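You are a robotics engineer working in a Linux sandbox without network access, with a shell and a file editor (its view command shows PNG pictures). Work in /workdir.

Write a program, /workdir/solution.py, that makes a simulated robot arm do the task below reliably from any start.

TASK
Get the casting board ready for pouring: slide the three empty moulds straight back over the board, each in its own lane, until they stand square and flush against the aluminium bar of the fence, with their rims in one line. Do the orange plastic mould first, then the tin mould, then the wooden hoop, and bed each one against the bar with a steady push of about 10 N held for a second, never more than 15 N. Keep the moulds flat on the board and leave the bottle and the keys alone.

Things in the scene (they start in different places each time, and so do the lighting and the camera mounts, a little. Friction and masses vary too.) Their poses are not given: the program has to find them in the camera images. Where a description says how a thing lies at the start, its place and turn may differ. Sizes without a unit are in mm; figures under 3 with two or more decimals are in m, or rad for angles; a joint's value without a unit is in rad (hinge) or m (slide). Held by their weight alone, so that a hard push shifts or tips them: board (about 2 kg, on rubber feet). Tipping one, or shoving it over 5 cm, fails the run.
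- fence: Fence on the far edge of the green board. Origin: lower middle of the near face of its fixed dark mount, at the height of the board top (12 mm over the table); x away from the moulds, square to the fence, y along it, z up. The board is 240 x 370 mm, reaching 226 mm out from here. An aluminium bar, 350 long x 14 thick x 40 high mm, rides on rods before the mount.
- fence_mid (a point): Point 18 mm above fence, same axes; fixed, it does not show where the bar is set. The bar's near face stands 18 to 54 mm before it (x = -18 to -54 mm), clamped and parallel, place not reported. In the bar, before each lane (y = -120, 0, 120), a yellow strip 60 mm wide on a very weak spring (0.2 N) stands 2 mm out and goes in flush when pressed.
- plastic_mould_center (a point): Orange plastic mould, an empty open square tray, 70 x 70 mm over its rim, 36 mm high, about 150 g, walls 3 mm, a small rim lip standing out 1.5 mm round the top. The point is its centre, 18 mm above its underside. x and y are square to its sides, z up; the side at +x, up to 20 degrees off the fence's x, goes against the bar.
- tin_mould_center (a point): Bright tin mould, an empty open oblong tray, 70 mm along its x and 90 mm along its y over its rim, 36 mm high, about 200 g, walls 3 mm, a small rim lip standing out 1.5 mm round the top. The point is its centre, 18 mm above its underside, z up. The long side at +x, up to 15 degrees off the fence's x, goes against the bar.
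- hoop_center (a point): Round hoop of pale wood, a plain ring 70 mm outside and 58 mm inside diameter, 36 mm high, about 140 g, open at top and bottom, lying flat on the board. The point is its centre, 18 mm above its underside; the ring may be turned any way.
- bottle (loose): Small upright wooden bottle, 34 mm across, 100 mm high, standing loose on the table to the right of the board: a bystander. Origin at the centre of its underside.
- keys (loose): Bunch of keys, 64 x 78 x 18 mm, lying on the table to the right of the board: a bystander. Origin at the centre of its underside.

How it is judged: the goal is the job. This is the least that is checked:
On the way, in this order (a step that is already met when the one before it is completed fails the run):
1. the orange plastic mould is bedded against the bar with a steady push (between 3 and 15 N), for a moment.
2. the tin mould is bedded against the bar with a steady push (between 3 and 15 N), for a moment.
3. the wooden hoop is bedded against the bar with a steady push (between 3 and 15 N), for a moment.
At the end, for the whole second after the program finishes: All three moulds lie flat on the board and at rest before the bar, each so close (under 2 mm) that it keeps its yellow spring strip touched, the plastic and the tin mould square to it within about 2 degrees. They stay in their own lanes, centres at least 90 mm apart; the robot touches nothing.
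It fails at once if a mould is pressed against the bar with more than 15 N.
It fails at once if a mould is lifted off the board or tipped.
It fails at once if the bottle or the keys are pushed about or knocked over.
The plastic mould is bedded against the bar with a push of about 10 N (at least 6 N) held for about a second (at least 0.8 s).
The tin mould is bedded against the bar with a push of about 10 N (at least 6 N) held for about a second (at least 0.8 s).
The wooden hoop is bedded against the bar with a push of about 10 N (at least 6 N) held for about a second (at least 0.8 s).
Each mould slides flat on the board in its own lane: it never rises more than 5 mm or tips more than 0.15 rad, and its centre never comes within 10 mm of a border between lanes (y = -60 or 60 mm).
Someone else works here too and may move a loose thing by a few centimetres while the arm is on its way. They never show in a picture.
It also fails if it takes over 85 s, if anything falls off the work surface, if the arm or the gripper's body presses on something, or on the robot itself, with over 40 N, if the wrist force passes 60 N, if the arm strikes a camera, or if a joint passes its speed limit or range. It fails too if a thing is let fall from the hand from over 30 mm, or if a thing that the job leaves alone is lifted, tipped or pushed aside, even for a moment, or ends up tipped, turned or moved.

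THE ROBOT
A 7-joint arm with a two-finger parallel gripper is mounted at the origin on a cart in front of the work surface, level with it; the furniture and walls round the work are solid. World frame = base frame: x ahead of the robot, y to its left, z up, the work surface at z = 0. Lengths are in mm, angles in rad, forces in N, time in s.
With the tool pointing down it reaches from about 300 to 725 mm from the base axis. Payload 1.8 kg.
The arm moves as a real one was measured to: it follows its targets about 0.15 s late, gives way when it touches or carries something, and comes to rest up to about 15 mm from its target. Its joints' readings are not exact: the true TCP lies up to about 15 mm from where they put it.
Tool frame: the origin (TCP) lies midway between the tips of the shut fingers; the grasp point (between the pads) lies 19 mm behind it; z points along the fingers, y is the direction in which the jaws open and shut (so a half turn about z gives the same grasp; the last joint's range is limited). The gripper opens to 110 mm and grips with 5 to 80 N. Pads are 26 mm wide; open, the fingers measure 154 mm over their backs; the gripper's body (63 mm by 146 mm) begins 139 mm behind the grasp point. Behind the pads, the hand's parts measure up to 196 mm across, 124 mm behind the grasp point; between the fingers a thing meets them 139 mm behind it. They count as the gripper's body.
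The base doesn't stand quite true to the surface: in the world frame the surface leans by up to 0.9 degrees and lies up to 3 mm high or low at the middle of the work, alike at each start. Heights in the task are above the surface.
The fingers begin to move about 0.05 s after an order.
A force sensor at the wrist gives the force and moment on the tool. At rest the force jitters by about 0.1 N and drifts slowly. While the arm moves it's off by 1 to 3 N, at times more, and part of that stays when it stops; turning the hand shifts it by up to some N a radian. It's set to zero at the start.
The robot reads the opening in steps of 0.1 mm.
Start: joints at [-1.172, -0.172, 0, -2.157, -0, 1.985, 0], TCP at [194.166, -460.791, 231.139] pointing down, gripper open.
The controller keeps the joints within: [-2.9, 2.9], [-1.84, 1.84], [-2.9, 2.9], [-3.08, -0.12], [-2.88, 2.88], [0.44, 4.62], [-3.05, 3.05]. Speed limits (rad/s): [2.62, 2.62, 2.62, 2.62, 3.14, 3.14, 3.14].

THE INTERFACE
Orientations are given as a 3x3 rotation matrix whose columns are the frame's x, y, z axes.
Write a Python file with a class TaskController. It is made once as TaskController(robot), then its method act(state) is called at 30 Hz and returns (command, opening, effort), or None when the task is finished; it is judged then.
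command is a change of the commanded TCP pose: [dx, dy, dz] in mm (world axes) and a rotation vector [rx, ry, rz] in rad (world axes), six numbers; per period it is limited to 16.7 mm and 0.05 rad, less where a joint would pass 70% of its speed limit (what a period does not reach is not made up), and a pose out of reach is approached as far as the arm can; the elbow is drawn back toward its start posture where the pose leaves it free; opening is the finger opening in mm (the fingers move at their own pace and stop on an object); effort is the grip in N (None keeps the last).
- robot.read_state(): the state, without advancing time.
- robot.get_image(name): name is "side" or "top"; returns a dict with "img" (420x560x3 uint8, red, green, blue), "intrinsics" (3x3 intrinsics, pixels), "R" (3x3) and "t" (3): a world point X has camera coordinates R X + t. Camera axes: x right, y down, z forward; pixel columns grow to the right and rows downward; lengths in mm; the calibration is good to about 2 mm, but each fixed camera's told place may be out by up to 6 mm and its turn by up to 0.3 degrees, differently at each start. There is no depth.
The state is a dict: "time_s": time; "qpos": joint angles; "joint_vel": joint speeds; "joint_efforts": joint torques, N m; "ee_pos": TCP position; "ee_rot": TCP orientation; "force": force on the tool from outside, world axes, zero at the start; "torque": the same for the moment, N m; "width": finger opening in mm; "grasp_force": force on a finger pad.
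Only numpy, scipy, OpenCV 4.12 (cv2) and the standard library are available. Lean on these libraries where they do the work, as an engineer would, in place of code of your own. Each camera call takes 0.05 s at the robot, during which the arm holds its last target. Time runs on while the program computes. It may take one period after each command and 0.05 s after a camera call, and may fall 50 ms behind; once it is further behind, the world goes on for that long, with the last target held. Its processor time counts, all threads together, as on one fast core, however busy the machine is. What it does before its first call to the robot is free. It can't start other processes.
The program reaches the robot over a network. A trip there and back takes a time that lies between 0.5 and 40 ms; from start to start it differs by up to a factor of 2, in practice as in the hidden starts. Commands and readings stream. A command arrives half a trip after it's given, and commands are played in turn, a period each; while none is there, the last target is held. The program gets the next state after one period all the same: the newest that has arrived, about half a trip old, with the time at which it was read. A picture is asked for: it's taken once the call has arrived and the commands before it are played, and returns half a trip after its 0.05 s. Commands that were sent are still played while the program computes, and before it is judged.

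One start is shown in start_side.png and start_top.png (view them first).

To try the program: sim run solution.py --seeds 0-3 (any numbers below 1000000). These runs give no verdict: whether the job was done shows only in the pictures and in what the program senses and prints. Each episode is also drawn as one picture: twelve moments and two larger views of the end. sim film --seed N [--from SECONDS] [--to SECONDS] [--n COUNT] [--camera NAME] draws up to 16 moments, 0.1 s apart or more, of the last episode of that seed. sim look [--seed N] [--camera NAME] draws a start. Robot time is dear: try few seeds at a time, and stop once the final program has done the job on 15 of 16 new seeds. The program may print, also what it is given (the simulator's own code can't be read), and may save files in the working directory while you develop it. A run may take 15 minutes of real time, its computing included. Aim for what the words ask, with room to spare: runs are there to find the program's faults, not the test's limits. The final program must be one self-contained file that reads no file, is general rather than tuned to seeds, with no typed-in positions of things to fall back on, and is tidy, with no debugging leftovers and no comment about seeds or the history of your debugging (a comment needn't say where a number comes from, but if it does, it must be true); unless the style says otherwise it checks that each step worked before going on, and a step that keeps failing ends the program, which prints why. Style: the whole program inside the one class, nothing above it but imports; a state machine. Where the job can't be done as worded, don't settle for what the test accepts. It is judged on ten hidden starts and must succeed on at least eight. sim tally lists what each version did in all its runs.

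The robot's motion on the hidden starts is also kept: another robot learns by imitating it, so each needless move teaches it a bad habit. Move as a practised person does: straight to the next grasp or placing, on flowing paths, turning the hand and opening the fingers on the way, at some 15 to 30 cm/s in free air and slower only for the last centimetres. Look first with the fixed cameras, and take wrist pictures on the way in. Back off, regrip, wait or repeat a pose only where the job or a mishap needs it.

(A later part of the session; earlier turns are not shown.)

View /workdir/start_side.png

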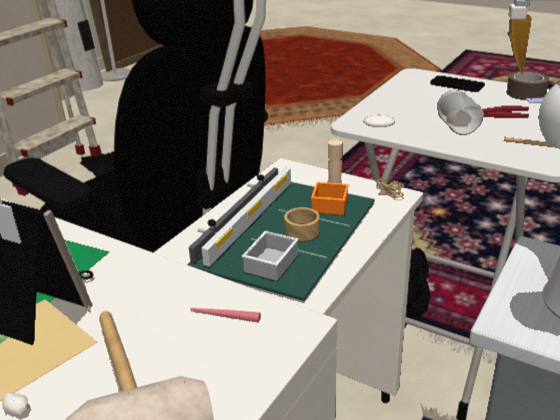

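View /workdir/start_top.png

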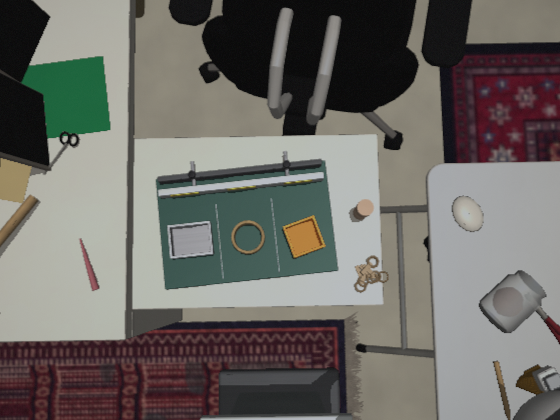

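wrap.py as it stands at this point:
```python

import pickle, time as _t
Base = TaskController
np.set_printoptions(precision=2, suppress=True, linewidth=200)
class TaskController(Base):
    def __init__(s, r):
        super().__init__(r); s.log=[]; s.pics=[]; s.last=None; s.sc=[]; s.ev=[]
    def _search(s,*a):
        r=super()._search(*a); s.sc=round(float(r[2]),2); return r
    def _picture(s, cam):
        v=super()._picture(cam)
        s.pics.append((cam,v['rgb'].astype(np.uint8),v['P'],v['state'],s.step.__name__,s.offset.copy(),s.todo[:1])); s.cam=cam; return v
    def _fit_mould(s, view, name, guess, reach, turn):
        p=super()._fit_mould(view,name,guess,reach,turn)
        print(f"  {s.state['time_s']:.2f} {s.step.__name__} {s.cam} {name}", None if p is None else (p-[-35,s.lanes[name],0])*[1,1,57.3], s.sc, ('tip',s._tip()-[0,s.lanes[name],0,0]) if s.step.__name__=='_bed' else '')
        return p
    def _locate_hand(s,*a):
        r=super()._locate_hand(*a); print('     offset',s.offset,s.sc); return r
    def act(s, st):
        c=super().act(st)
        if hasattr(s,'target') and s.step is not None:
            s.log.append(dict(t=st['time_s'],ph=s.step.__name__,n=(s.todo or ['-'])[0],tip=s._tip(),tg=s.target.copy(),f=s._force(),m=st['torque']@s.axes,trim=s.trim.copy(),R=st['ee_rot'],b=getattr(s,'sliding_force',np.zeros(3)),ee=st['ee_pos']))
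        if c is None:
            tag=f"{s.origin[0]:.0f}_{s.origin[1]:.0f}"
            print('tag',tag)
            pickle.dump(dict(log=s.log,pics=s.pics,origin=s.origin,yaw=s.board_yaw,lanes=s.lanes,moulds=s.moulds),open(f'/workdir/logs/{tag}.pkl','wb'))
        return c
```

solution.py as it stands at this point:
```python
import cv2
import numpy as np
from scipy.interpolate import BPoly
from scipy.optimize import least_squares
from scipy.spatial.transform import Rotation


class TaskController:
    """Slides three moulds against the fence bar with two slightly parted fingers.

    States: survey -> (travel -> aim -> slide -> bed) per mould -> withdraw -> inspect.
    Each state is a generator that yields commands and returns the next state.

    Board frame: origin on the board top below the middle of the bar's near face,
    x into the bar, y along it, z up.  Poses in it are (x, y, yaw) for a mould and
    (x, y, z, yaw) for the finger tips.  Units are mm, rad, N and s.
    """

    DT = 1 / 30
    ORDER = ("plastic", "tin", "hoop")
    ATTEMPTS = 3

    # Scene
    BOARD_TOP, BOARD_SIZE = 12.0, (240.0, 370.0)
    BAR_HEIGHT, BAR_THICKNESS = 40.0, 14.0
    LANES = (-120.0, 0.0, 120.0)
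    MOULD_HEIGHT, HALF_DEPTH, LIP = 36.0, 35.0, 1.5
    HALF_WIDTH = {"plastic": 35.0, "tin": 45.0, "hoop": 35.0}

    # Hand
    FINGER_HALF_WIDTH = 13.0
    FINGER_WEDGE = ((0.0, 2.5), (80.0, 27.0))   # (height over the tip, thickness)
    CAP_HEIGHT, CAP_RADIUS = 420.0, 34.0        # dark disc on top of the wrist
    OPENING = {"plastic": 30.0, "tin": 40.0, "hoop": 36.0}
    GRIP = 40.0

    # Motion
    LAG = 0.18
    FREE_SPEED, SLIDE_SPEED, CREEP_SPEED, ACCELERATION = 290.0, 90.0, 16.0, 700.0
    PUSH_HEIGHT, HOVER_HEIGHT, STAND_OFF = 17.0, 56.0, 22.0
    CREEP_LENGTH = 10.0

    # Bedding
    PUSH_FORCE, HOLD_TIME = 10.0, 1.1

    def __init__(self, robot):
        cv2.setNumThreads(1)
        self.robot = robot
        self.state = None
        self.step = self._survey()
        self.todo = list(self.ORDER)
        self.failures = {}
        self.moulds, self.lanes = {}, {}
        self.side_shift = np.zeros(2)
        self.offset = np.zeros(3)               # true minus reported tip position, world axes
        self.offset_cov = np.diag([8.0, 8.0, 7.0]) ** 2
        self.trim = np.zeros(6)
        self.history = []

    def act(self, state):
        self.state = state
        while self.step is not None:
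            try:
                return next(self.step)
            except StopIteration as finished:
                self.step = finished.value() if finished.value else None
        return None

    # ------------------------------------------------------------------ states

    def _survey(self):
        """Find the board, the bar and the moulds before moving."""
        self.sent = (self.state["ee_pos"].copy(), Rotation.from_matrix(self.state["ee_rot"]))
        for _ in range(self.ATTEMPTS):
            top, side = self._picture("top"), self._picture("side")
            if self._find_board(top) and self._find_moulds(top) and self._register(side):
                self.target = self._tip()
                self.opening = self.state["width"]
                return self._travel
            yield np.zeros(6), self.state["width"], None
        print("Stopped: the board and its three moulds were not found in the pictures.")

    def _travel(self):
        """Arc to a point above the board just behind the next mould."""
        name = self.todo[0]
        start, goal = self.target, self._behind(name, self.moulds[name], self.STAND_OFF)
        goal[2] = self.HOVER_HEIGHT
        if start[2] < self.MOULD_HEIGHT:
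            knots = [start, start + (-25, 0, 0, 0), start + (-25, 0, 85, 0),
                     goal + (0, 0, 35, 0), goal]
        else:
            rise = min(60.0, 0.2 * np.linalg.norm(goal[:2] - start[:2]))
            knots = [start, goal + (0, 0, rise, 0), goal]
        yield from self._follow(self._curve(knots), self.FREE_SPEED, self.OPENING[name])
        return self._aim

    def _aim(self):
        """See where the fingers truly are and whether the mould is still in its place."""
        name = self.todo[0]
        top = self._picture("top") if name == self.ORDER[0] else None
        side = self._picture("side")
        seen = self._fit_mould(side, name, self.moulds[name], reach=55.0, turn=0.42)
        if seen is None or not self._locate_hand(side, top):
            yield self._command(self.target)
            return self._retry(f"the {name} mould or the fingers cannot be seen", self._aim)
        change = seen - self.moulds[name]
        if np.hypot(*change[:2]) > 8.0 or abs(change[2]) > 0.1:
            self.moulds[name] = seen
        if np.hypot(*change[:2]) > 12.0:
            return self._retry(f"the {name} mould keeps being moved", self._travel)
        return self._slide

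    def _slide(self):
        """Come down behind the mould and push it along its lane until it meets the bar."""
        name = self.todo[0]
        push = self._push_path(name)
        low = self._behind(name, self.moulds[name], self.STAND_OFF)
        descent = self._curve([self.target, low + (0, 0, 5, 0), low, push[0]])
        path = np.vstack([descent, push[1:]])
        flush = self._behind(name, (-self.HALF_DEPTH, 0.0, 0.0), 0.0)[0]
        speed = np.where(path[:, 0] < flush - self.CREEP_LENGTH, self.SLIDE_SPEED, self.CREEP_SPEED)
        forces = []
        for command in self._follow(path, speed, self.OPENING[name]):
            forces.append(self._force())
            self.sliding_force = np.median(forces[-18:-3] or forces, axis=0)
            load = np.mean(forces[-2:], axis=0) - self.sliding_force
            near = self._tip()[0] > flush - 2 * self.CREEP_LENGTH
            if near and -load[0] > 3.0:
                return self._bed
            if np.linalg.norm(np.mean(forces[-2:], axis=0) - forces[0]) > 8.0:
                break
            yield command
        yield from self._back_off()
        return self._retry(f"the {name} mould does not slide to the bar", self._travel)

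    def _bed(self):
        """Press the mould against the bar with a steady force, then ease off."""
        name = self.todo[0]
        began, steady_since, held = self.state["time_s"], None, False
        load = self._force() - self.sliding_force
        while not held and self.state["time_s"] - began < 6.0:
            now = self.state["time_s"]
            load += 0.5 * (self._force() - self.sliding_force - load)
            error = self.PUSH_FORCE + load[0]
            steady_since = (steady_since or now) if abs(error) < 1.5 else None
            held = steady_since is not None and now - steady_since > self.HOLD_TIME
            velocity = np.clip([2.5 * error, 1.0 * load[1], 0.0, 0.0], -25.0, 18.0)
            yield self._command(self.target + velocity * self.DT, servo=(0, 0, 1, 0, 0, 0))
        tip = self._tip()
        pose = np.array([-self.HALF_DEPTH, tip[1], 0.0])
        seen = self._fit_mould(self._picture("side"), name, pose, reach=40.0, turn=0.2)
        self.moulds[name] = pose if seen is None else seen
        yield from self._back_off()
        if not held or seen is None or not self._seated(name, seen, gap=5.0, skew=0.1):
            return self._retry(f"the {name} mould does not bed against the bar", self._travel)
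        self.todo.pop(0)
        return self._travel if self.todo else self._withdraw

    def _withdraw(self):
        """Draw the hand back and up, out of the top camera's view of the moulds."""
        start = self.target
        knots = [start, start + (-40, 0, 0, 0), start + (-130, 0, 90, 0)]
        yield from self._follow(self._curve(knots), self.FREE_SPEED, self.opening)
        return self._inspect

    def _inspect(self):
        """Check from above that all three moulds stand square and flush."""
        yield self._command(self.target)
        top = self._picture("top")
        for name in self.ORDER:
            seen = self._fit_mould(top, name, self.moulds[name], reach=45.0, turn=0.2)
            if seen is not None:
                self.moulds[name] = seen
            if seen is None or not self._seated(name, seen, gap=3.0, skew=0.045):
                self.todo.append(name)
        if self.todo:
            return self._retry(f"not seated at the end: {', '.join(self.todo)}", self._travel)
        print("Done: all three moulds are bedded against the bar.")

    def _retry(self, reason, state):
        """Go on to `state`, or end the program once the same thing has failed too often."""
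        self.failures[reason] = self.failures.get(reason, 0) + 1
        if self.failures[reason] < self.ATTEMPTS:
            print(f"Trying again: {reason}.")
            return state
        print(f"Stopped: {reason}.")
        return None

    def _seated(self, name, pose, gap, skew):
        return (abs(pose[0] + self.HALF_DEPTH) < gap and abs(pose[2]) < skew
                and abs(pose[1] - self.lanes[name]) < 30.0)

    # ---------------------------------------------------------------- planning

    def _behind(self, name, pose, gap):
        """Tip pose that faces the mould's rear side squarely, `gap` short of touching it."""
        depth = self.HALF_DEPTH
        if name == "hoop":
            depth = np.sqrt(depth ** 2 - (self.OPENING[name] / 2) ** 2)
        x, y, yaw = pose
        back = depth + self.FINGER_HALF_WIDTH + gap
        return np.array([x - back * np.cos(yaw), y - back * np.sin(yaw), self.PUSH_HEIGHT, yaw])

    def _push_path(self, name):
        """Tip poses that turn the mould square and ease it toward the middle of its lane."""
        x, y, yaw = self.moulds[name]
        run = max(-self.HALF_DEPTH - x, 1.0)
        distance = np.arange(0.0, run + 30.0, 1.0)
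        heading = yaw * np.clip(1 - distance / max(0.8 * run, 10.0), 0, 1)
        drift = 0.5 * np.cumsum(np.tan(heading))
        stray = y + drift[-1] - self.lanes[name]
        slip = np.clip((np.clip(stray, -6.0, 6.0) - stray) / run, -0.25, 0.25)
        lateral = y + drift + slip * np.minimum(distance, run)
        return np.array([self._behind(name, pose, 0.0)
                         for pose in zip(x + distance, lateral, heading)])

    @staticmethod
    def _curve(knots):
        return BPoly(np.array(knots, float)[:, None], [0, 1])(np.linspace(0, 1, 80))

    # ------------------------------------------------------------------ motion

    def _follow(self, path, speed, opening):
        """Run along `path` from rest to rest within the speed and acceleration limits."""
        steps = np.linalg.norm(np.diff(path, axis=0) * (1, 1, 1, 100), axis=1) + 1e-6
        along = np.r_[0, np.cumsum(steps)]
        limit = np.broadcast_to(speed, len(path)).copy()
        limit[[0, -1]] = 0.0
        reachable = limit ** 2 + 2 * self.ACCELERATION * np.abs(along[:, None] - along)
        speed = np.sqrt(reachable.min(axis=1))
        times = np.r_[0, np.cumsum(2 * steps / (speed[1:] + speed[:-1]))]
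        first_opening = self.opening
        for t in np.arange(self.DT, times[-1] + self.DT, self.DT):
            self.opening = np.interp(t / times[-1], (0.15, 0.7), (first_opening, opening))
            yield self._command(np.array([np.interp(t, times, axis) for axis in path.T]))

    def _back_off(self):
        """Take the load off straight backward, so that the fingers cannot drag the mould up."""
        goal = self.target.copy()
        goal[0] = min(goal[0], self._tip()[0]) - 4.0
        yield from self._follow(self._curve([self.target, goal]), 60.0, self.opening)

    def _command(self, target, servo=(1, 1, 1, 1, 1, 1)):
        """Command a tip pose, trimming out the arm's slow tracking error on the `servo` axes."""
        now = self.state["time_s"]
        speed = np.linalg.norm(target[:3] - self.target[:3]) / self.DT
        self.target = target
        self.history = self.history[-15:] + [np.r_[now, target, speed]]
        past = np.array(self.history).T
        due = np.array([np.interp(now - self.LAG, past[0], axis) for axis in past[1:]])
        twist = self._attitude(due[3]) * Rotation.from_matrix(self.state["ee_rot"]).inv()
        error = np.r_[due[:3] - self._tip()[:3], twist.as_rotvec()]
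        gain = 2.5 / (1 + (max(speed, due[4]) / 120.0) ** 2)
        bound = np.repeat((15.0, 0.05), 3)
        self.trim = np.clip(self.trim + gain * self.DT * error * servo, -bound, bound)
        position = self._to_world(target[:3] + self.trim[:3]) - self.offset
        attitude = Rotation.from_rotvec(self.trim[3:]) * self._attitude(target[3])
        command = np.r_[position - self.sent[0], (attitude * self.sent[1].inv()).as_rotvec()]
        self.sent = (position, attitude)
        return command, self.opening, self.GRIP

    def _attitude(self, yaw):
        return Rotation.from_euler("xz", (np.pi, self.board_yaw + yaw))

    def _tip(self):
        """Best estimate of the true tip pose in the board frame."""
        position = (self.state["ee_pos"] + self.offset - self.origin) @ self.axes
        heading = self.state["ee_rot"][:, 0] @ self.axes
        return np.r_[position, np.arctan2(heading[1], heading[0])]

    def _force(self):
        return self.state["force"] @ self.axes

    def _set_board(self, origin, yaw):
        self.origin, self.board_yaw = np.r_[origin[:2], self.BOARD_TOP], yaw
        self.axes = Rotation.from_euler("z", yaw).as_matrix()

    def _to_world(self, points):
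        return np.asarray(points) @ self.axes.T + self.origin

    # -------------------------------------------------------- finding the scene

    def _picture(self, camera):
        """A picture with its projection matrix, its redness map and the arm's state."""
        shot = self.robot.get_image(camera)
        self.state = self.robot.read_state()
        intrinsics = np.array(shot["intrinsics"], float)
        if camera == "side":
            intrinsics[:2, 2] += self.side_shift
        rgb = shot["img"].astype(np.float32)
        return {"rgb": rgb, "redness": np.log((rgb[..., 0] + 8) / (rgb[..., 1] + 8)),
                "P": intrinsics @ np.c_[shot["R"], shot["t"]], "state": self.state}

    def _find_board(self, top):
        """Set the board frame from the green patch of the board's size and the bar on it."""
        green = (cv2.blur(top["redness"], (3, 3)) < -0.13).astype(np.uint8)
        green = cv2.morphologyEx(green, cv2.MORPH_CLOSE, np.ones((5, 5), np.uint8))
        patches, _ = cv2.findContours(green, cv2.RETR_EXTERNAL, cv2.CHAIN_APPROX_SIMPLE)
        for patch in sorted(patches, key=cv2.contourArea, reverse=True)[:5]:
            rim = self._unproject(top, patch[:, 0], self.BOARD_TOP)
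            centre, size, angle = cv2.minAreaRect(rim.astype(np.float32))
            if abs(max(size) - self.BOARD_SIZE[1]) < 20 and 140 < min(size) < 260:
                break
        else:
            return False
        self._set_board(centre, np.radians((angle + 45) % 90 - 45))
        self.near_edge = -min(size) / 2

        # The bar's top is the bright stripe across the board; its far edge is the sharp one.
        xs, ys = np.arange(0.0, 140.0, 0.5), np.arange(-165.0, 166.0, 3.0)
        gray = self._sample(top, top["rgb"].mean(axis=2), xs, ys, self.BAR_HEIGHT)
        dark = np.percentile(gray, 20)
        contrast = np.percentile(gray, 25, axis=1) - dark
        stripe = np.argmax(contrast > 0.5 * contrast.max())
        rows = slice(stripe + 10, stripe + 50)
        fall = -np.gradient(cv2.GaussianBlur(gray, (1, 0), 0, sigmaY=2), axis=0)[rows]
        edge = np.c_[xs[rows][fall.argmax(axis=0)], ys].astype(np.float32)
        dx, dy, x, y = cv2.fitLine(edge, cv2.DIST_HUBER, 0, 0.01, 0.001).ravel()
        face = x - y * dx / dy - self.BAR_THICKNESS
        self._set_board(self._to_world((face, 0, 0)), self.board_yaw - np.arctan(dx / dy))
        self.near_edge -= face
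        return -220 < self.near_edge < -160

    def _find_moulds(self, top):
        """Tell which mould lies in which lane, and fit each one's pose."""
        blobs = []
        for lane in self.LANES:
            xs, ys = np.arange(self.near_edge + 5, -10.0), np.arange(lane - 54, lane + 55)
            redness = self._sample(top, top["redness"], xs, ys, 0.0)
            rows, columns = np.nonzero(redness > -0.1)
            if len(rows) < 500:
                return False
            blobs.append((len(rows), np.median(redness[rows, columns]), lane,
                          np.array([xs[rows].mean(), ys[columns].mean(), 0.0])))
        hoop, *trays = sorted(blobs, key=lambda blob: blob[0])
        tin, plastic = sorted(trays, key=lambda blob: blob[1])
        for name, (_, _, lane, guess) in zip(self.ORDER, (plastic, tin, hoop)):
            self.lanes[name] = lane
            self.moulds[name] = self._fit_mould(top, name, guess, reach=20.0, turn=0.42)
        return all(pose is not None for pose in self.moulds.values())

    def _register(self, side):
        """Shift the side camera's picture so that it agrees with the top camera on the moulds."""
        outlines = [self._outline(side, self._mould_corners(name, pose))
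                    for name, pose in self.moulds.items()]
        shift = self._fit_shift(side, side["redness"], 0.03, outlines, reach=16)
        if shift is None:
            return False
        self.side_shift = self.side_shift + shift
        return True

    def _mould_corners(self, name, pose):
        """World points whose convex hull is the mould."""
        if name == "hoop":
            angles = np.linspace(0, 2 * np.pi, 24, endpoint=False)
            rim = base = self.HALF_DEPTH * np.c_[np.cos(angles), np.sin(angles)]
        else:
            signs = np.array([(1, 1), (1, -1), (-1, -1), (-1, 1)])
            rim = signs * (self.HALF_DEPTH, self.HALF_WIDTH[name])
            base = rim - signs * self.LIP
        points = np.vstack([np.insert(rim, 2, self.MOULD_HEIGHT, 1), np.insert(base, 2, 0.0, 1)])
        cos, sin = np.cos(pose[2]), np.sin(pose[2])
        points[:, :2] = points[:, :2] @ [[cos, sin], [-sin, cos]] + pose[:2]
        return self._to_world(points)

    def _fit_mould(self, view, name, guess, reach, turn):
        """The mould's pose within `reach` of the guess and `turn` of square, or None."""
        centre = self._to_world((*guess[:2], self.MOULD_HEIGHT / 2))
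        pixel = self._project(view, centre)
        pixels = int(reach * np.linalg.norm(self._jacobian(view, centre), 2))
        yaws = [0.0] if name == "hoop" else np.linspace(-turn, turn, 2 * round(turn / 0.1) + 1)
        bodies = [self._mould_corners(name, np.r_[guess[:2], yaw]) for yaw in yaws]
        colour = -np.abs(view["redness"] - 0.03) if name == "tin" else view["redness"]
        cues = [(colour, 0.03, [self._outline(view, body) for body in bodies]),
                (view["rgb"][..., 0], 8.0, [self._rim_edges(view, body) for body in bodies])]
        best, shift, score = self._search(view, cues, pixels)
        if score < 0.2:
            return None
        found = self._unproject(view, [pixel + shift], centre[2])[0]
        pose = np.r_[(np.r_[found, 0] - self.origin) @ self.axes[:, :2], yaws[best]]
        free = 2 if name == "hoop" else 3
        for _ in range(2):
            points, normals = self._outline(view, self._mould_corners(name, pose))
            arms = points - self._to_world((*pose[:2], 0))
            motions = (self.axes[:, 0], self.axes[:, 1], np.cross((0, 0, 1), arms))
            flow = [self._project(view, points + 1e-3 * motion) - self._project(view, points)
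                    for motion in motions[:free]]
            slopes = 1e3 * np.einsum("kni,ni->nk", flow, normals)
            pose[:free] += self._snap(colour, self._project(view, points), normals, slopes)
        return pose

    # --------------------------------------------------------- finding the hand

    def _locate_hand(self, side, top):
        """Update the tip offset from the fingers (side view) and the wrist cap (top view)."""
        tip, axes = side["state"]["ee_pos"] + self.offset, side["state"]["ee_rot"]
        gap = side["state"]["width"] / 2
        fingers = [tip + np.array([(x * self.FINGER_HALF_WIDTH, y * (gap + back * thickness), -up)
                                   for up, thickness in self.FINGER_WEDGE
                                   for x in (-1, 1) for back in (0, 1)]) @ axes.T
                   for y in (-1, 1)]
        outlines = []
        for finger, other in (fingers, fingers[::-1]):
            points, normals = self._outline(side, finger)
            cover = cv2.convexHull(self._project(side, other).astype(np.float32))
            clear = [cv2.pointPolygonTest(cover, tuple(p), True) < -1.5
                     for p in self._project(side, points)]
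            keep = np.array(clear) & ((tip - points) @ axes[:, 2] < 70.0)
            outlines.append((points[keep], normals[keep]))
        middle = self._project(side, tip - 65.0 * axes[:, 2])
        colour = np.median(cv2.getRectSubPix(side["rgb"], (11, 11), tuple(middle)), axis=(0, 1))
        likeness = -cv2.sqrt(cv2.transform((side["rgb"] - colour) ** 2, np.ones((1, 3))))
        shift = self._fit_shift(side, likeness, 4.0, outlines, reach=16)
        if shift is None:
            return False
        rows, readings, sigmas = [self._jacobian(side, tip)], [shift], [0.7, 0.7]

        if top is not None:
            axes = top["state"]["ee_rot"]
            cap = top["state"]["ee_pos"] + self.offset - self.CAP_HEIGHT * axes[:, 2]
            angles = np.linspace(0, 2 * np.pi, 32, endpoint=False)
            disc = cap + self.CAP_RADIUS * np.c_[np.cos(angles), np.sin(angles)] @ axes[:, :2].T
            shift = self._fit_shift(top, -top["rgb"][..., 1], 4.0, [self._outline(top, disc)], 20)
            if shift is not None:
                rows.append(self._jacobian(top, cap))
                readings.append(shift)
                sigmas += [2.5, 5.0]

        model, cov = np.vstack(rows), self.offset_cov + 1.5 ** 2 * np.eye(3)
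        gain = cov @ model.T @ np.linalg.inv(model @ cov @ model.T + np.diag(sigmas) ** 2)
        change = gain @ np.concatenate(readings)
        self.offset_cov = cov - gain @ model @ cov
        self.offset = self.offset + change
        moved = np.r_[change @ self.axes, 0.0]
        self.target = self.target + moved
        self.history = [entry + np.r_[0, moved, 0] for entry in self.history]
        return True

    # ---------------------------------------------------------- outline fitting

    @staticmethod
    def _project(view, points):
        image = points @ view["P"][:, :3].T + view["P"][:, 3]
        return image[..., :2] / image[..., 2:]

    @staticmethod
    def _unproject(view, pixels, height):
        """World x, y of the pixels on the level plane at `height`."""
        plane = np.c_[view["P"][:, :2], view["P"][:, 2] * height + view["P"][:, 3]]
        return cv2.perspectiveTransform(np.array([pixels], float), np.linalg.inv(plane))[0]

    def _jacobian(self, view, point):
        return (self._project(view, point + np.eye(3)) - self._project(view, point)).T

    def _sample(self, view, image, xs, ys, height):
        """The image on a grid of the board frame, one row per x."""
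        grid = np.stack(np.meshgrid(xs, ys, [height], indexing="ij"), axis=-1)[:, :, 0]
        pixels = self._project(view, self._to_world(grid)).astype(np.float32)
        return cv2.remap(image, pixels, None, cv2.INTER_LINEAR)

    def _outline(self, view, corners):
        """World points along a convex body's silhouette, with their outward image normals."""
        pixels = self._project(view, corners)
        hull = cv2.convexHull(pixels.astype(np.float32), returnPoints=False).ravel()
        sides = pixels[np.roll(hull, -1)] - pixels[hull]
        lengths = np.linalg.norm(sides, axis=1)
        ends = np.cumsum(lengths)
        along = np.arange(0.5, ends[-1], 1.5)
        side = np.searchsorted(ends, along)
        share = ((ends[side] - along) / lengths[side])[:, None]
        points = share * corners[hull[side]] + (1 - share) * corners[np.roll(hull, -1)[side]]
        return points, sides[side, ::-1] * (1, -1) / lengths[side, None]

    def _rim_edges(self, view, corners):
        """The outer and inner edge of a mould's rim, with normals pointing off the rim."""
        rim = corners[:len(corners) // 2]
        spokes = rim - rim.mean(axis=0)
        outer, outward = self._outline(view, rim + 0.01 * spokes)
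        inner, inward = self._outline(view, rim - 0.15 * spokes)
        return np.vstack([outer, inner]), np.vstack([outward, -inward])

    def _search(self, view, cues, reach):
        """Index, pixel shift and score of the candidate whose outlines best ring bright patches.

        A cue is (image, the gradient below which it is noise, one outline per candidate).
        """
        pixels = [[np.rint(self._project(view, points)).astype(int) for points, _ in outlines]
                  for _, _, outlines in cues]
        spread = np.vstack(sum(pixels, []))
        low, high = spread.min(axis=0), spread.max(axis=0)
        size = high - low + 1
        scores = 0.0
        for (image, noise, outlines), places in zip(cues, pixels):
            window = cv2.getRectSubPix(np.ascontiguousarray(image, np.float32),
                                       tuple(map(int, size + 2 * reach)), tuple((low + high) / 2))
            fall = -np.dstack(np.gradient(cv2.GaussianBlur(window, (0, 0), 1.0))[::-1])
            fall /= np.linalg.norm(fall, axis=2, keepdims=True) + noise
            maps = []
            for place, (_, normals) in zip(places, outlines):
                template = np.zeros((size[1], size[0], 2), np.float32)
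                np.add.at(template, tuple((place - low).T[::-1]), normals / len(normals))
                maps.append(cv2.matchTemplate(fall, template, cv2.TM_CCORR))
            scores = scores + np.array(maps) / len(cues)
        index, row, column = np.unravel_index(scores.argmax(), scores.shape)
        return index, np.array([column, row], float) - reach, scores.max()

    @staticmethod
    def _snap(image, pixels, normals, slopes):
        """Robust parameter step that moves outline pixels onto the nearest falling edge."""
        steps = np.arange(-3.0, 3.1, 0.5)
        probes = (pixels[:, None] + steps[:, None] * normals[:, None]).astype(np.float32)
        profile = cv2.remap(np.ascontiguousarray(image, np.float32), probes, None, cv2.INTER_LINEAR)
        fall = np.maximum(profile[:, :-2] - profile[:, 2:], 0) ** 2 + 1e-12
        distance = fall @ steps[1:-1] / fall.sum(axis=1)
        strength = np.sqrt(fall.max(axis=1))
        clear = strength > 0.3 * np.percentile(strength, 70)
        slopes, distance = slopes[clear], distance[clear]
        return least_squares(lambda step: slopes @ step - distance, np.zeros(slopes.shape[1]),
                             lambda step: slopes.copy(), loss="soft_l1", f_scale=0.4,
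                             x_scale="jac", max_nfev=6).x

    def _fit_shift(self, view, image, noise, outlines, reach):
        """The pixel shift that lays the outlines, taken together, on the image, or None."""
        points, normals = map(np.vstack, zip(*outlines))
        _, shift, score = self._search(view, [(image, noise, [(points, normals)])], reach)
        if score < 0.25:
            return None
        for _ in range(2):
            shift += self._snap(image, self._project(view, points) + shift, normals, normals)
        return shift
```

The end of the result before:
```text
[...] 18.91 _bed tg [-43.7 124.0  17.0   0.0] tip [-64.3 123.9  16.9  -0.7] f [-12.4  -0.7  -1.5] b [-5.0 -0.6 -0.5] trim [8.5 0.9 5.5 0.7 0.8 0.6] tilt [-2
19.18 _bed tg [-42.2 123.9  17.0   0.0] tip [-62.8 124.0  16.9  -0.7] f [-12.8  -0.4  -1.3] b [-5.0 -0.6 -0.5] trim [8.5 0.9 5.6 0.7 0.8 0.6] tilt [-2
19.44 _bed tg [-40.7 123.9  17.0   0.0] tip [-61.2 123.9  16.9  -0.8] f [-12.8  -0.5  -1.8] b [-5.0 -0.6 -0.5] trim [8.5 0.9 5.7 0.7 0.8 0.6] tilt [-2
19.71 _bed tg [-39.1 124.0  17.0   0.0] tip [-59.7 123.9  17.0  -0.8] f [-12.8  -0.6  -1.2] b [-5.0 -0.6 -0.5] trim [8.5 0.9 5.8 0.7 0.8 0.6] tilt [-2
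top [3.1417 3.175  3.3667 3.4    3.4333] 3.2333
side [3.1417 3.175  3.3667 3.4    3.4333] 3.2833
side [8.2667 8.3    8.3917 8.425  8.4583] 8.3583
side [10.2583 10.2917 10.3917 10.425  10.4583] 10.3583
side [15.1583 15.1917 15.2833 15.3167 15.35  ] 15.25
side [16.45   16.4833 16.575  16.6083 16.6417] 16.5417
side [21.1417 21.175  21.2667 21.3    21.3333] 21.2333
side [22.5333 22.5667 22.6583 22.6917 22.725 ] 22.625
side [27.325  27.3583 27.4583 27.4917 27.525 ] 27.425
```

```bash
cd /workdir; cat > ed.py <<'E'
s=open('solution.py').read()
def rep(a,b):
    global s
    assert s.count(a)==1,a
    s=s.replace(a,b)
def sec(a,b,new):
    global s
    i=s.index(a);j=s.index(b,i);s=s[:i]+new+s[j:]
sec('    # Motion\n','    def __init__','''    # Motion
    LAG = 0.2
    FREE_SPEED, SLIDE_SPEED, CREEP_SPEED, ACCELERATION = 290.0, 100.0, 24.0, 700.0
    PUSH_HEIGHT, HOVER_HEIGHT, STAND_OFF = 17.0, 58.0, 22.0
    CREEP_LENGTH = 8.0

    # Bedding
    PUSH_FORCE, LEAST_FORCE, HOLD_TIME = 10.0, 8.5, 1.1

''')
sec('        self.offset = np.zeros(3) ','\n    def act','''        self.offset = np.zeros(3)               # true minus reported tip position, world axes
        self.hand_located = False
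        self.speed = 0.0
        self.trim = np.zeros(6)
        self.history = []
''')
sec('    def _travel','    def _retry','''    def _travel(self):
        """Arc to a point above the board just behind the next mould."""
        name = self.todo[0]
        start, goal = self.target, self._behind(name, self.moulds[name], self.STAND_OFF)
        goal[2] = self.HOVER_HEIGHT
        if start[2] < self.MOULD_HEIGHT:
            knots = [start, start + (-40, 0, 0, 0), start + (-50, 0, 85, 0),
                     goal + (0, 0, 35, 0), goal]
        else:
            rise = min(60.0, 0.2 * np.linalg.norm(goal[:2] - start[:2]))
            knots = [start, goal + (0, 0, rise, 0), goal]
        yield from self._follow(self._curve(knots), self.FREE_SPEED, opening=self.OPENING[name])
        return self._aim

    def _aim(self):
        """See where the fingers truly are and whether the mould is still in its place."""
        name = self.todo[0]
        top = None if self.hand_located else self._picture("top")
        side = self._picture("side")
        self.hand_located = self.hand_located or self._locate_hand(side, top)
        seen = self._fit_mould(side, name, self.moulds[name], reach=55.0, turn=0.42)
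        if seen is None or not self.hand_located:
            yield self._command(self.target)
            return self._retry(f"the {name} mould or the fingers cannot be seen", self._aim)
        change = seen - self.moulds[name]
        if np.hypot(*change[:2]) > 8.0 or abs(change[2]) > 0.1:
            self.moulds[name] = seen
        if np.hypot(*change[:2]) > 12.0:
            return self._retry(f"the {name} mould has been moved", self._travel)
        return self._slide

    def _slide(self):
        """Come down behind the mould and push it along its lane until it meets the bar."""
        name = self.todo[0]
        push = self._push_path(name)
        low = self._behind(name, self.moulds[name], self.STAND_OFF)
        descent = self._curve([self.target, low + (0, 0, 5, 0), low, push[0]])
        path = np.vstack([descent, push[1:]])
        flush = self._flush(name)
        speed = np.where(path[:, 0] < flush - self.CREEP_LENGTH, self.SLIDE_SPEED, self.CREEP_SPEED)
        free, load = [self._force()], np.zeros(3)
        for command in self._follow(path, speed):
            tip = self._tip()
            if tip[0] < push[0, 0] - 6.0:
                free.append(self._force())
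                self.tare = np.median(free, axis=0)
            load += 0.5 * (self._force() - self.tare - load)
            if tip[0] > flush - 12.0 and -load[0] > 4.0:
                return self._bed
            if np.linalg.norm(load) > 6.5:
                break
            yield command
        yield from self._back_off(self.target)
        return self._retry(f"the {name} mould does not slide to the bar", self._travel)

    def _bed(self):
        """Press the mould against the bar with a steady force, then ease off."""
        name = self.todo[0]
        touch, began = self.target, self.state["time_s"]
        wanted, load = self.PUSH_FORCE, self._force() - self.tare
        seat, steady_since, held = None, None, False
        while not held and self.state["time_s"] - began < 4.0:
            now, tip = self.state["time_s"], self._tip()
            load += 0.5 * (self._force() - self.tare - load)
            push = -load[0]
            if seat is None and push > 7.5:
                seat = tip[0]
            if seat is not None and tip[0] > seat + 1.5:        # the board is giving way
                wanted = self.LEAST_FORCE
            steady_since = (steady_since or now) if abs(wanted - push) < 1.2 else None
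            held = steady_since is not None and now - steady_since > self.HOLD_TIME
            # No side load lets the mould square itself; a light downward one keeps it flat.
            error = np.array([wanted - push, load[1], load[2] - 0.15 * push, 0.0])
            velocity = np.clip(error * (4.5, 3.0, 3.0, 0.0), -30.0, 30.0)
            yield self._command(self.target + velocity * self.DT, servo=False)
        self.moulds[name] = np.array([tip[0] - self._flush(name) - self.HALF_DEPTH, tip[1], 0.0])
        yield from self._back_off(touch)
        if not held or abs((seat or tip[0]) - self._flush(name)) > 9.0:
            return self._retry(f"the {name} mould does not bed against the bar", self._travel)
        self.todo.pop(0)
        return self._travel if self.todo else self._withdraw

    def _withdraw(self):
        """Draw the hand back and up, out of the top camera's view of the moulds."""
        start = self.target
        knots = [start, start + (-50, 0, 0, 0), start + (-130, 0, 70, 0)]
        yield from self._follow(self._curve(knots), self.FREE_SPEED)
        return self._inspect

    def _inspect(self):
        """Check from above that all three moulds stand square and flush."""
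        for _ in range(round(self.LAG / self.DT)):
            yield self._command(self.target)
        top = self._picture("top")
        self._find_bar(top, -10.0, 40.0)
        for name in self.ORDER:
            seen = self._fit_mould(top, name, self.moulds[name], reach=45.0, turn=0.2)
            if seen is not None:
                self.moulds[name] = seen
            if seen is None or not self._seated(name, seen):
                self.todo.append(name)
        if self.todo:
            return self._retry(f"not seated at the end: {', '.join(self.todo)}", self._travel)
        print("Done: all three moulds are bedded against the bar.")

''')
sec('    def _seated','    # ------','''    def _seated(self, name, pose):
        return (abs(pose[0] + self.HALF_DEPTH) < 3.0 and abs(pose[2]) < 0.045
                and abs(pose[1] - self.lanes[name]) < 30.0)

''')
rep('''    def _push_path''','''    def _flush(self, name):
        """The tip's x when it holds the mould flush against the bar."""
        return self._behind(name, (-self.HALF_DEPTH, 0.0, 0.0), 0.0)[0]

    def _push_path''')
sec('    def _follow','    def _attitude','''    def _follow(self, path, speed, end_speed=0.0, opening=None, servo=True):
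        """Run along `path` within the speed and acceleration limits, setting the opening."""
        steps = np.linalg.norm(np.diff(path, axis=0) * (1, 1, 1, 100), axis=1) + 1e-6
        along = np.r_[0, np.cumsum(steps)]
        limit = np.broadcast_to(speed, len(path)).copy()
        limit[[0, -1]] = self.speed, end_speed
        reachable = limit ** 2 + 2 * self.ACCELERATION * np.abs(along[:, None] - along)
        speed = np.sqrt(reachable.min(axis=1))
        times = np.r_[0, np.cumsum(2 * steps / (speed[1:] + speed[:-1]))]
        openings = (self.opening, opening or self.opening)
        for share in np.linspace(0, 1, round(times[-1] / self.DT) + 2)[1:]:
            self.opening = np.interp(share, (0.25, 0.7), openings)
            target = np.array([np.interp(share * times[-1], times, axis) for axis in path.T])
            yield self._command(target, servo)
        self.speed = end_speed

    def _back_off(self, touch):
        """Take the load off straight backward, so that the fingers cannot drag the mould up."""
        goal = np.r_[min(touch[0], self._tip()[0]) - 8.0, touch[1:]]
        yield from self._follow(self._curve([self.target, goal]), self.SLIDE_SPEED,
                                end_speed=self.SLIDE_SPEED, servo=False)

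    def _command(self, target, servo=True):
        """Command a tip pose; `servo` trims out slow tracking errors across the push."""
        now = self.state["time_s"]
        self.speed = np.linalg.norm(target[:3] - self.target[:3]) / self.DT
        self.target = target
        self.history = self.history[-15:] + [np.r_[now, target, self.speed]]
        if servo:
            past = np.array(self.history).T
            due = np.array([np.interp(now - self.LAG, past[0], axis) for axis in past[1:]])
            twist = self._attitude(due[3]) * Rotation.from_matrix(self.state["ee_rot"]).inv()
            error = np.r_[0.0, due[1:3] - self._tip()[1:3], twist.as_rotvec()]
            gain = 2.2 / (1 + (max(self.speed, due[4]) / 120.0) ** 2)
            bound = np.repeat((10.0, 0.04), 3)
            self.trim = np.clip(self.trim + gain * self.DT * error, -bound, bound)
        position = self._to_world(target[:3] + self.trim[:3]) - self.offset
        attitude = Rotation.from_rotvec(self.trim[3:]) * self._attitude(target[3])
        command = np.r_[position - self.sent[0], (attitude * self.sent[1].inv()).as_rotvec()]
        self.sent = (position, attitude)
        return command, self.opening, self.GRIP

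''')
rep('''        """A picture with its projection matrix, its redness map and the arm's state."""
        shot = self.robot.get_image(camera)
        self.state = self.robot.read_state()
''','''        """A picture with its projection matrix, its redness map and the hand's pose in it."""
        before, shot = self.state, self.robot.get_image(camera)
        self.state = after = self.robot.read_state()
        early = self.EXPOSURE / max(after["time_s"] - before["time_s"], self.EXPOSURE)
        hand = [early * before[key] + (1 - early) * after[key] for key in ("ee_pos", "ee_rot")]
''')
rep('"state": self.state}','"hand": hand}')
rep('    DT = 1 / 30\n','    DT, EXPOSURE = 1 / 30, 0.05\n')
sec('''
        # The bar's top is''','    def _find_moulds','''        self._find_bar(top, 0.0, 140.0)
        return -220 < self.near_edge < -160

    def _find_bar(self, top, nearest, farthest):
        """Move the board frame onto the bar: the first bright stripe right across the board."""
        xs, ys = np.arange(nearest, farthest, 0.5), np.arange(-165.0, 166.0, 3.0)
        gray = self._sample(top, top["rgb"].mean(axis=2), xs, ys, self.BAR_HEIGHT)
        across = np.percentile(gray, 15, axis=1)
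        stripe = np.argmax(across > (across.min() + across.max()) / 2)
        rows = slice(stripe + 10, stripe + 50)
        fall = -np.gradient(cv2.GaussianBlur(gray, (1, 0), 0, sigmaY=2), axis=0)[rows]
        far_edge = np.c_[xs[rows][fall.argmax(axis=0)], ys].astype(np.float32)
        dx, dy, x, y = cv2.fitLine(far_edge, cv2.DIST_HUBER, 0, 0.01, 0.001).ravel()
        face = x - y * dx / dy - self.BAR_THICKNESS
        self._set_board(self._to_world((face, 0, 0)), self.board_yaw - np.arctan(dx / dy))
        self.near_edge -= face

''')
rep('''        tip, axes = side["state"]["ee_pos"] + self.offset, side["state"]["ee_rot"]
        gap = side["state"]["width"] / 2
''','''        (tip, axes), gap = side["hand"], self.state["width"] / 2
''')
rep('"""Update the tip offset','"""Measure the tip offset')
sec('        middle = self._project(side, tip - 65','    # ------','''        u, v = self._project(side, tip - 55.0 * axes[:, 2]).astype(int)
        patch = np.s_[v - 10:v + 11, u - 14:u + 15]
        ochre = side["rgb"][patch][np.abs(side["redness"][patch] - 0.3) < 0.18]
        if len(ochre) < 50:
            return False
        likeness = -cv2.sqrt(cv2.transform((side["rgb"] - np.median(ochre, axis=0)) ** 2,
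                                           np.ones((1, 3))))
        shift = self._fit_shift(side, likeness, 4.0, outlines, reach=16)
        if shift is None:
            return False
        # Each entry: sensitivity to the offset, reading, standard deviation.
        evidence = [(np.eye(3), np.zeros(3), (8.0, 8.0, 7.0)),
                    (self._jacobian(side, tip), shift, (0.7, 0.7))]

        tip, axes = top["hand"]
        cap = tip - self.CAP_HEIGHT * axes[:, 2]
        angles = np.linspace(0, 2 * np.pi, 32, endpoint=False)
        disc = cap + self.CAP_RADIUS * np.c_[np.cos(angles), np.sin(angles)] @ axes[:, :2].T
        shift = self._fit_shift(top, -top["rgb"][..., 1], 4.0, [self._outline(top, disc)], reach=20)
        if shift is not None:
            evidence.append((self._jacobian(top, cap), shift, (2.5, 5.0)))

        model, readings, sigmas = map(np.concatenate, zip(*evidence))
        self.offset = np.linalg.lstsq(model / sigmas[:, None], readings / sigmas, rcond=None)[0]
        moved = np.r_[self.offset @ self.axes, 0.0]
        self.target = self.target + moved
        self.history = [entry + np.r_[0, moved, 0] for entry in self.history]
        return True

''')
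rep('if score < 0.25:','if score < 0.4:')
open('solution.py','w').write(s)
E
python3 ed.py
cat > wrap.py <<'E'

import pickle, time as _t
Base = TaskController
np.set_printoptions(precision=1, suppress=True, linewidth=200)
class TaskController(Base):
    def __init__(s, r):
        super().__init__(r); s.log=[]; s.pics=[]; s.sc=[]
    def _search(s,*a):
        r=super()._search(*a); s.sc.append(round(float(r[2]),2)); return r
    def _picture(s, cam):
        v=super()._picture(cam)
        s.pics.append((cam,v['rgb'].astype(np.uint8),v['P'],s.state,s.step.__name__,v['hand'],s.todo[:1])); return v
    def _fit_mould(s, view, name, guess, reach, turn):
        p=super()._fit_mould(view,name,guess,reach,turn)
        s.log.append(dict(fit=(s.state['time_s'],s.step.__name__,name,p,guess.copy(),s.sc[-1],s.origin.copy(),s.board_yaw)))
        return p
    def _locate_hand(s,*a):
        s.sc=[]; r=super()._locate_hand(*a); s.log.append(dict(hand=(s.offset.copy(),list(s.sc)))); return r
    def act(s, st):
        c=super().act(st)
        if hasattr(s,'target') and s.step is not None:
            s.log.append(dict(t=st['time_s'],ph=s.step.__name__,n=(s.todo or ['-'])[0],tip=s._tip(),tg=s.target.copy(),f=s._force(),m=st['torque']@s.axes,trim=s.trim.copy(),R=st['ee_rot'],b=getattr(s,'tare',np.zeros(3)),ee=st['ee_pos'],w=st['width'],moulds=dict(s.moulds)))
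        if c is None:
            o=[e for e in s.log if 'fit' in e][0]['fit'][6]
            tag=f"{o[0]:.0f}_{o[1]:.0f}"
            print('tag',tag)
            pickle.dump(dict(log=[e for e in s.log if 't' in e],ev=[e for e in s.log if 't' not in e],pics=s.pics,origin=o,lanes=s.lanes),open(f'/workdir/logs/{tag}.pkl','wb'))
        return c
E
cat > an.py <<'E'
import pickle,sys,numpy as np,cv2,re
from itertools import groupby
np.set_printoptions(precision=1,suppress=True,linewidth=220,floatmode='fixed')
def clear(e):
    best=99
    x,y,z,a=e['tip']
    if z>60: return best
    Rm=np.array([[np.cos(a),-np.sin(a)],[np.sin(a),np.cos(a)]]);t=2.5+max(0,36-z)*.3
    P=np.array([(i*13,j*(e['w']/2+k*t)) for i in(-1,1) for j in(-1,1) for k in(0,1)])@Rm.T+[x,y]
    for n,p in e['moulds'].items():
        c,s=np.cos(p[2]),np.sin(p[2]);Q=(P-p[:2])@np.array([[c,-s],[s,c]])
        d=np.linalg.norm(Q,axis=1)-35 if n=='hoop' else np.linalg.norm(np.maximum(np.abs(Q)-[35,45 if n=='tin' else 35],0),axis=1)
        if z>22: best=min(best,np.hypot(max(d.min(),0),max(0,z-36)))
    return best
for line in sys.stdin:
    line=line.rstrip()
    m=re.search(r'tag (\S+)',line)
    if not m:
        if 'printed' not in line and 'drawn' not in line: print(line.replace("peaks (forces smoothed over 0.04 s; joint_speed as a share of its limit)",""))
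        continue
    d=pickle.load(open(f'logs/{m[1]}.pkl','rb'));print('  ',m[1],d['lanes'])
    ph={}
    for e in d['ev']:
        if 'hand' in e: print('   hand',*e['hand']);continue
        t,p,n,q,g,sc,o,yw=e['fit']
        v='None' if q is None else ((q-g) if p=='_aim' else q-[-35,d['lanes'][n],0])*[1,1,57.3]
        ph.setdefault(p,[]).append(f"{n[0]}{v} {sc}")
        if p=='_survey': o0,y0=o,yw
    for p,v in ph.items(): print('  ',p,' | '.join(v))
    print('   board moved',(o-o0)[:2],round((yw-y0)*57.3,2),'min clearance',round(min(clear(e) for e in d['log'] if e['ph'] in('_travel','_withdraw')),1),'min z',round(min(e['tip'][2] for e in d['log']),1))
    L=d['log'];i=0
    for p,g in groupby(L,lambda e:e['ph']):
        g=list(g);i+=len(g)
        if p=='_slide': sl=g
        if p=='_bed':
            F=np.array([e['f']-e['b'] for e in g]);X=np.array([e['tip'] for e in g]);n=g[0]['n'];h=-F[:,0]>8
            aft=np.mean([e['f']-g[0]['b'] for e in L[i+6:i+22]],0)
            fl=-78 if n=='hoop' else -83
            fr=np.mean([e['f']-g[0]['b'] for e in sl if fl-25<e['tip'][0]<fl-4] or [np.zeros(3)],0)
            hit=max(-(e['f']-e['b'])[0] for e in sl)
            print(f"   {n:8s} t {sl[0]['t']:.1f} {g[0]['t']:.1f} {g[-1]['t']:.1f} max {-F[:,0].min():.1f} >8N {h.sum()/30:.2f}s hold",F[h][-25:].mean(0),'slide',fr,'after',aft,'x',X[h][[0,-1],0]-fl,'y',round(X[h][-1,1]-d['lanes'][n],1),'z',np.array([X[:,2].min(),X[:,2].max()]),'yaw',round(X[h][-1,3]*57.3,1))
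E
cat > go.sh <<'E'
cat solution.py wrap.py > dev.py; sim run dev.py --seeds $1 | python3 an.py
E
bash go.sh 0-3
```

```text
seed 0: ran (20.33 s, 0.12 s of it while the program computed)
  : {'wrist_N': 10.45, 'joint_speed': 0.39}
    Done: all three moulds are bedded against the bar.
   643_30 {'plastic': 0.0, 'tin': 120.0, 'hoop': -120.0}
   hand [-2.4  0.5 -6.6] [0.76, 0.84]
   _survey p[-56.9   3.8   8.0] 0.69 | t[-46.2   4.3 -12.5] 0.69 | h[-43.8  -5.5   0.0] 0.8
   _aim p[ 0.5 -0.3 -0.6] 0.69 | t[-1.2 -0.3  0.5] 0.56 | h[-0.8  3.0  0.0] 0.57
   _inspect p[0.0 6.3 0.1] 0.63 | t[-0.6  5.8  0.3] 0.49 | h[ 0.2 -4.1  0.0] 0.76
   board moved [-0.0  0.0] 0.01 min clearance 27.7 min z 9.4
   plastic  t 2.8 4.8 6.9 max 10.1 >8N 1.67s hold [-9.7  0.5  1.6] slide [-1.0  0.4  0.8] after [ 0.2  0.1 -0.3] x [1.5 1.3] y 5.3 z [14.9 15.6] yaw -0.3
   tin      t 8.0 9.9 12.1 max 10.3 >8N 1.67s hold [-10.0   0.6   1.4] slide [-2.1 -0.6  1.3] after [-1.1  1.6  0.4] x [0.7 0.5] y 3.2 z [15.4 16.4] yaw 0.5
   hoop     t 13.5 15.5 17.9 max 10.2 >8N 1.70s hold [-9.7 -0.4  1.5] slide [-1.8 -0.2  1.4] after [ 0.5 -0.1 -0.6] x [3.6 3.6] y -5.5 z [16.4 17.4] yaw -0.2
seed 1: ran (20.82 s, 0.12 s of it while the program computed)
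  : {'wrist_N': 10.49, 'joint_speed': 0.41}
    Done: all three moulds are bedded against the bar.
   577_103 {'plastic': 120.0, 'tin': -120.0, 'hoop': 0.0}
   hand [-9.3  5.1 -6.4] [0.71, 0.85]
   _survey p[-55.9  -1.0  -3.0] 0.69 | t[-55.0   2.1   1.2] 0.68 | h[-46.0  -5.1   0.0] 0.79
   _aim p[ 0.7 -1.4  0.7] 0.73 | t[-1.6  4.7 -0.9] 0.37 | h[-0.9  2.1  0.0] 0.74
   _inspect p[-0.6  0.9  0.3] 0.68 | t[-1.1  3.7  0.1] 0.49 | h[ 0.1 -0.2  0.0] 0.78
   board moved [0.0 0.0] 0.01 min clearance 27.6 min z 10.7
   plastic  t 3.2 5.2 7.2 max 10.0 >8N 1.60s hold [-9.7  0.4  1.7] slide [-0.8 -0.4  1.4] after [-0.6  0.6  0.7] x [2.1 1.8] y -1.2 z [14.5 15.1] yaw 0.2
   tin      t 8.6 10.7 13.0 max 10.1 >8N 1.73s hold [-9.8 -0.2  1.7] slide [-0.5  0.0  1.0] after [ 0.5 -1.3 -0.3] x [2.2 2.0] y 2.1 z [15.8 16.6] yaw -0.0
   hoop     t 14.0 16.0 18.3 max 10.0 >8N 1.73s hold [-9.7  0.2  1.6] slide [-1.1 -0.4  0.8] after [ 0.2 -0.2 -0.5] x [4.1 4.1] y -4.4 z [15.7 16.4] yaw 0.1
seed 2: ran (22.42 s, 0.11 s of it while the program computed)
  : {'wrist_N': 10.06, 'joint_speed': 0.35}
    Done: all three moulds are bedded against the bar.
   671_43 {'plastic': 0.0, 'tin': -120.0, 'hoop': 120.0}
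   hand [-1.0  2.1 -9.3] [0.66, 0.83]
   _survey p[-88.8   1.1 -15.5] 0.69 | t[-82.5   0.9  -8.9] 0.64 | h[-75.5   2.8   0.0] 0.82
   _aim p[-0.6  1.2  0.0] 0.54 | t[-1.3  3.4 -1.2] 0.45 | h[ 1.8 -1.5  0.0] 0.72
   _inspect p[-0.4  2.0 -0.1] 0.65 | t[-0.4 -3.0  0.0] 0.49 | h[-0.6  3.7  0.0] 0.8
   board moved [ 2.1 -0.2] 0.39 min clearance 28.8 min z 10.6
   plastic  t 2.8 5.2 7.4 max 9.9 >8N 1.83s hold [-9.6  0.3  1.7] slide [-1.5  0.1  0.8] after [-0.3  1.0  0.2] x [1.1 1.0] y -3.4 z [14.7 15.5] yaw 0.2
   tin      t 8.4 10.8 13.9 max 9.8 >8N 2.53s hold [-9.0 -0.0  1.6] slide [-1.1 -0.0  1.3] after [-0.1 -0.5  0.2] x [1.4 4.3] y -1.8 z [15.6 16.3] yaw 0.1
   hoop     t 15.3 17.7 19.9 max 10.1 >8N 1.67s hold [-9.7  0.3  1.5] slide [-1.4 -0.5  1.5] after [ 0.7  0.5 -1.2] x [3.2 3.2] y 2.2 z [16.0 16.8] yaw 0.4
seed 3: ran (20.65 s, 0.11 s of it while the program computed)
  : {'wrist_N': 10.23, 'joint_speed': 0.37}
    Done: all three moulds are bedded against the bar.
   597_73 {'plastic': -120.0, 'tin': 0.0, 'hoop': 120.0}
   hand [-6.5 -3.5 -5.6] [0.71, 0.82]
   _survey p[-85.2   0.2 -11.8] 0.56 | t[-73.1  -4.1   0.5] 0.56 | h[-98.6  -0.3   0.0] 0.77
   _aim p[-2.3  2.9 -0.8] 0.48 | t[-0.3  0.2 -0.3] 0.59 | h[ 0.2 -0.2  0.0] 0.63
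   _inspect p[-0.4 -0.7  0.4] 0.58 | t[-0.8 -3.2  0.1] 0.46 | h[ 0.0 -1.0  0.0] 0.73
   board moved [-0.0 -0.0] -0.01 min clearance 29.2 min z 10.9
   plastic  t 2.4 4.7 6.9 max 10.0 >8N 1.63s hold [-9.7  0.9  1.6] slide [-0.8 -0.3  1.7] after [ 0.6 -1.1 -0.1] x [0.3 0.1] y -2.8 z [13.9 14.6] yaw 0.5
   tin      t 7.9 10.2 12.3 max 10.0 >8N 1.73s hold [-9.8  0.3  1.5] slide [-1.8 -0.4  1.5] after [ 1.2 -0.8 -0.1] x [0.8 0.5] y -2.5 z [14.3 15.0] yaw -0.1
   hoop     t 13.4 16.1 18.2 max 10.1 >8N 1.63s hold [-9.7  0.4  1.6] slide [-1.8  0.2  2.2] after [ 0.8  0.7 -0.6] x [3.0 2.9] y 0.2 z [15.1 16.0] yaw 0.3
4 run
```

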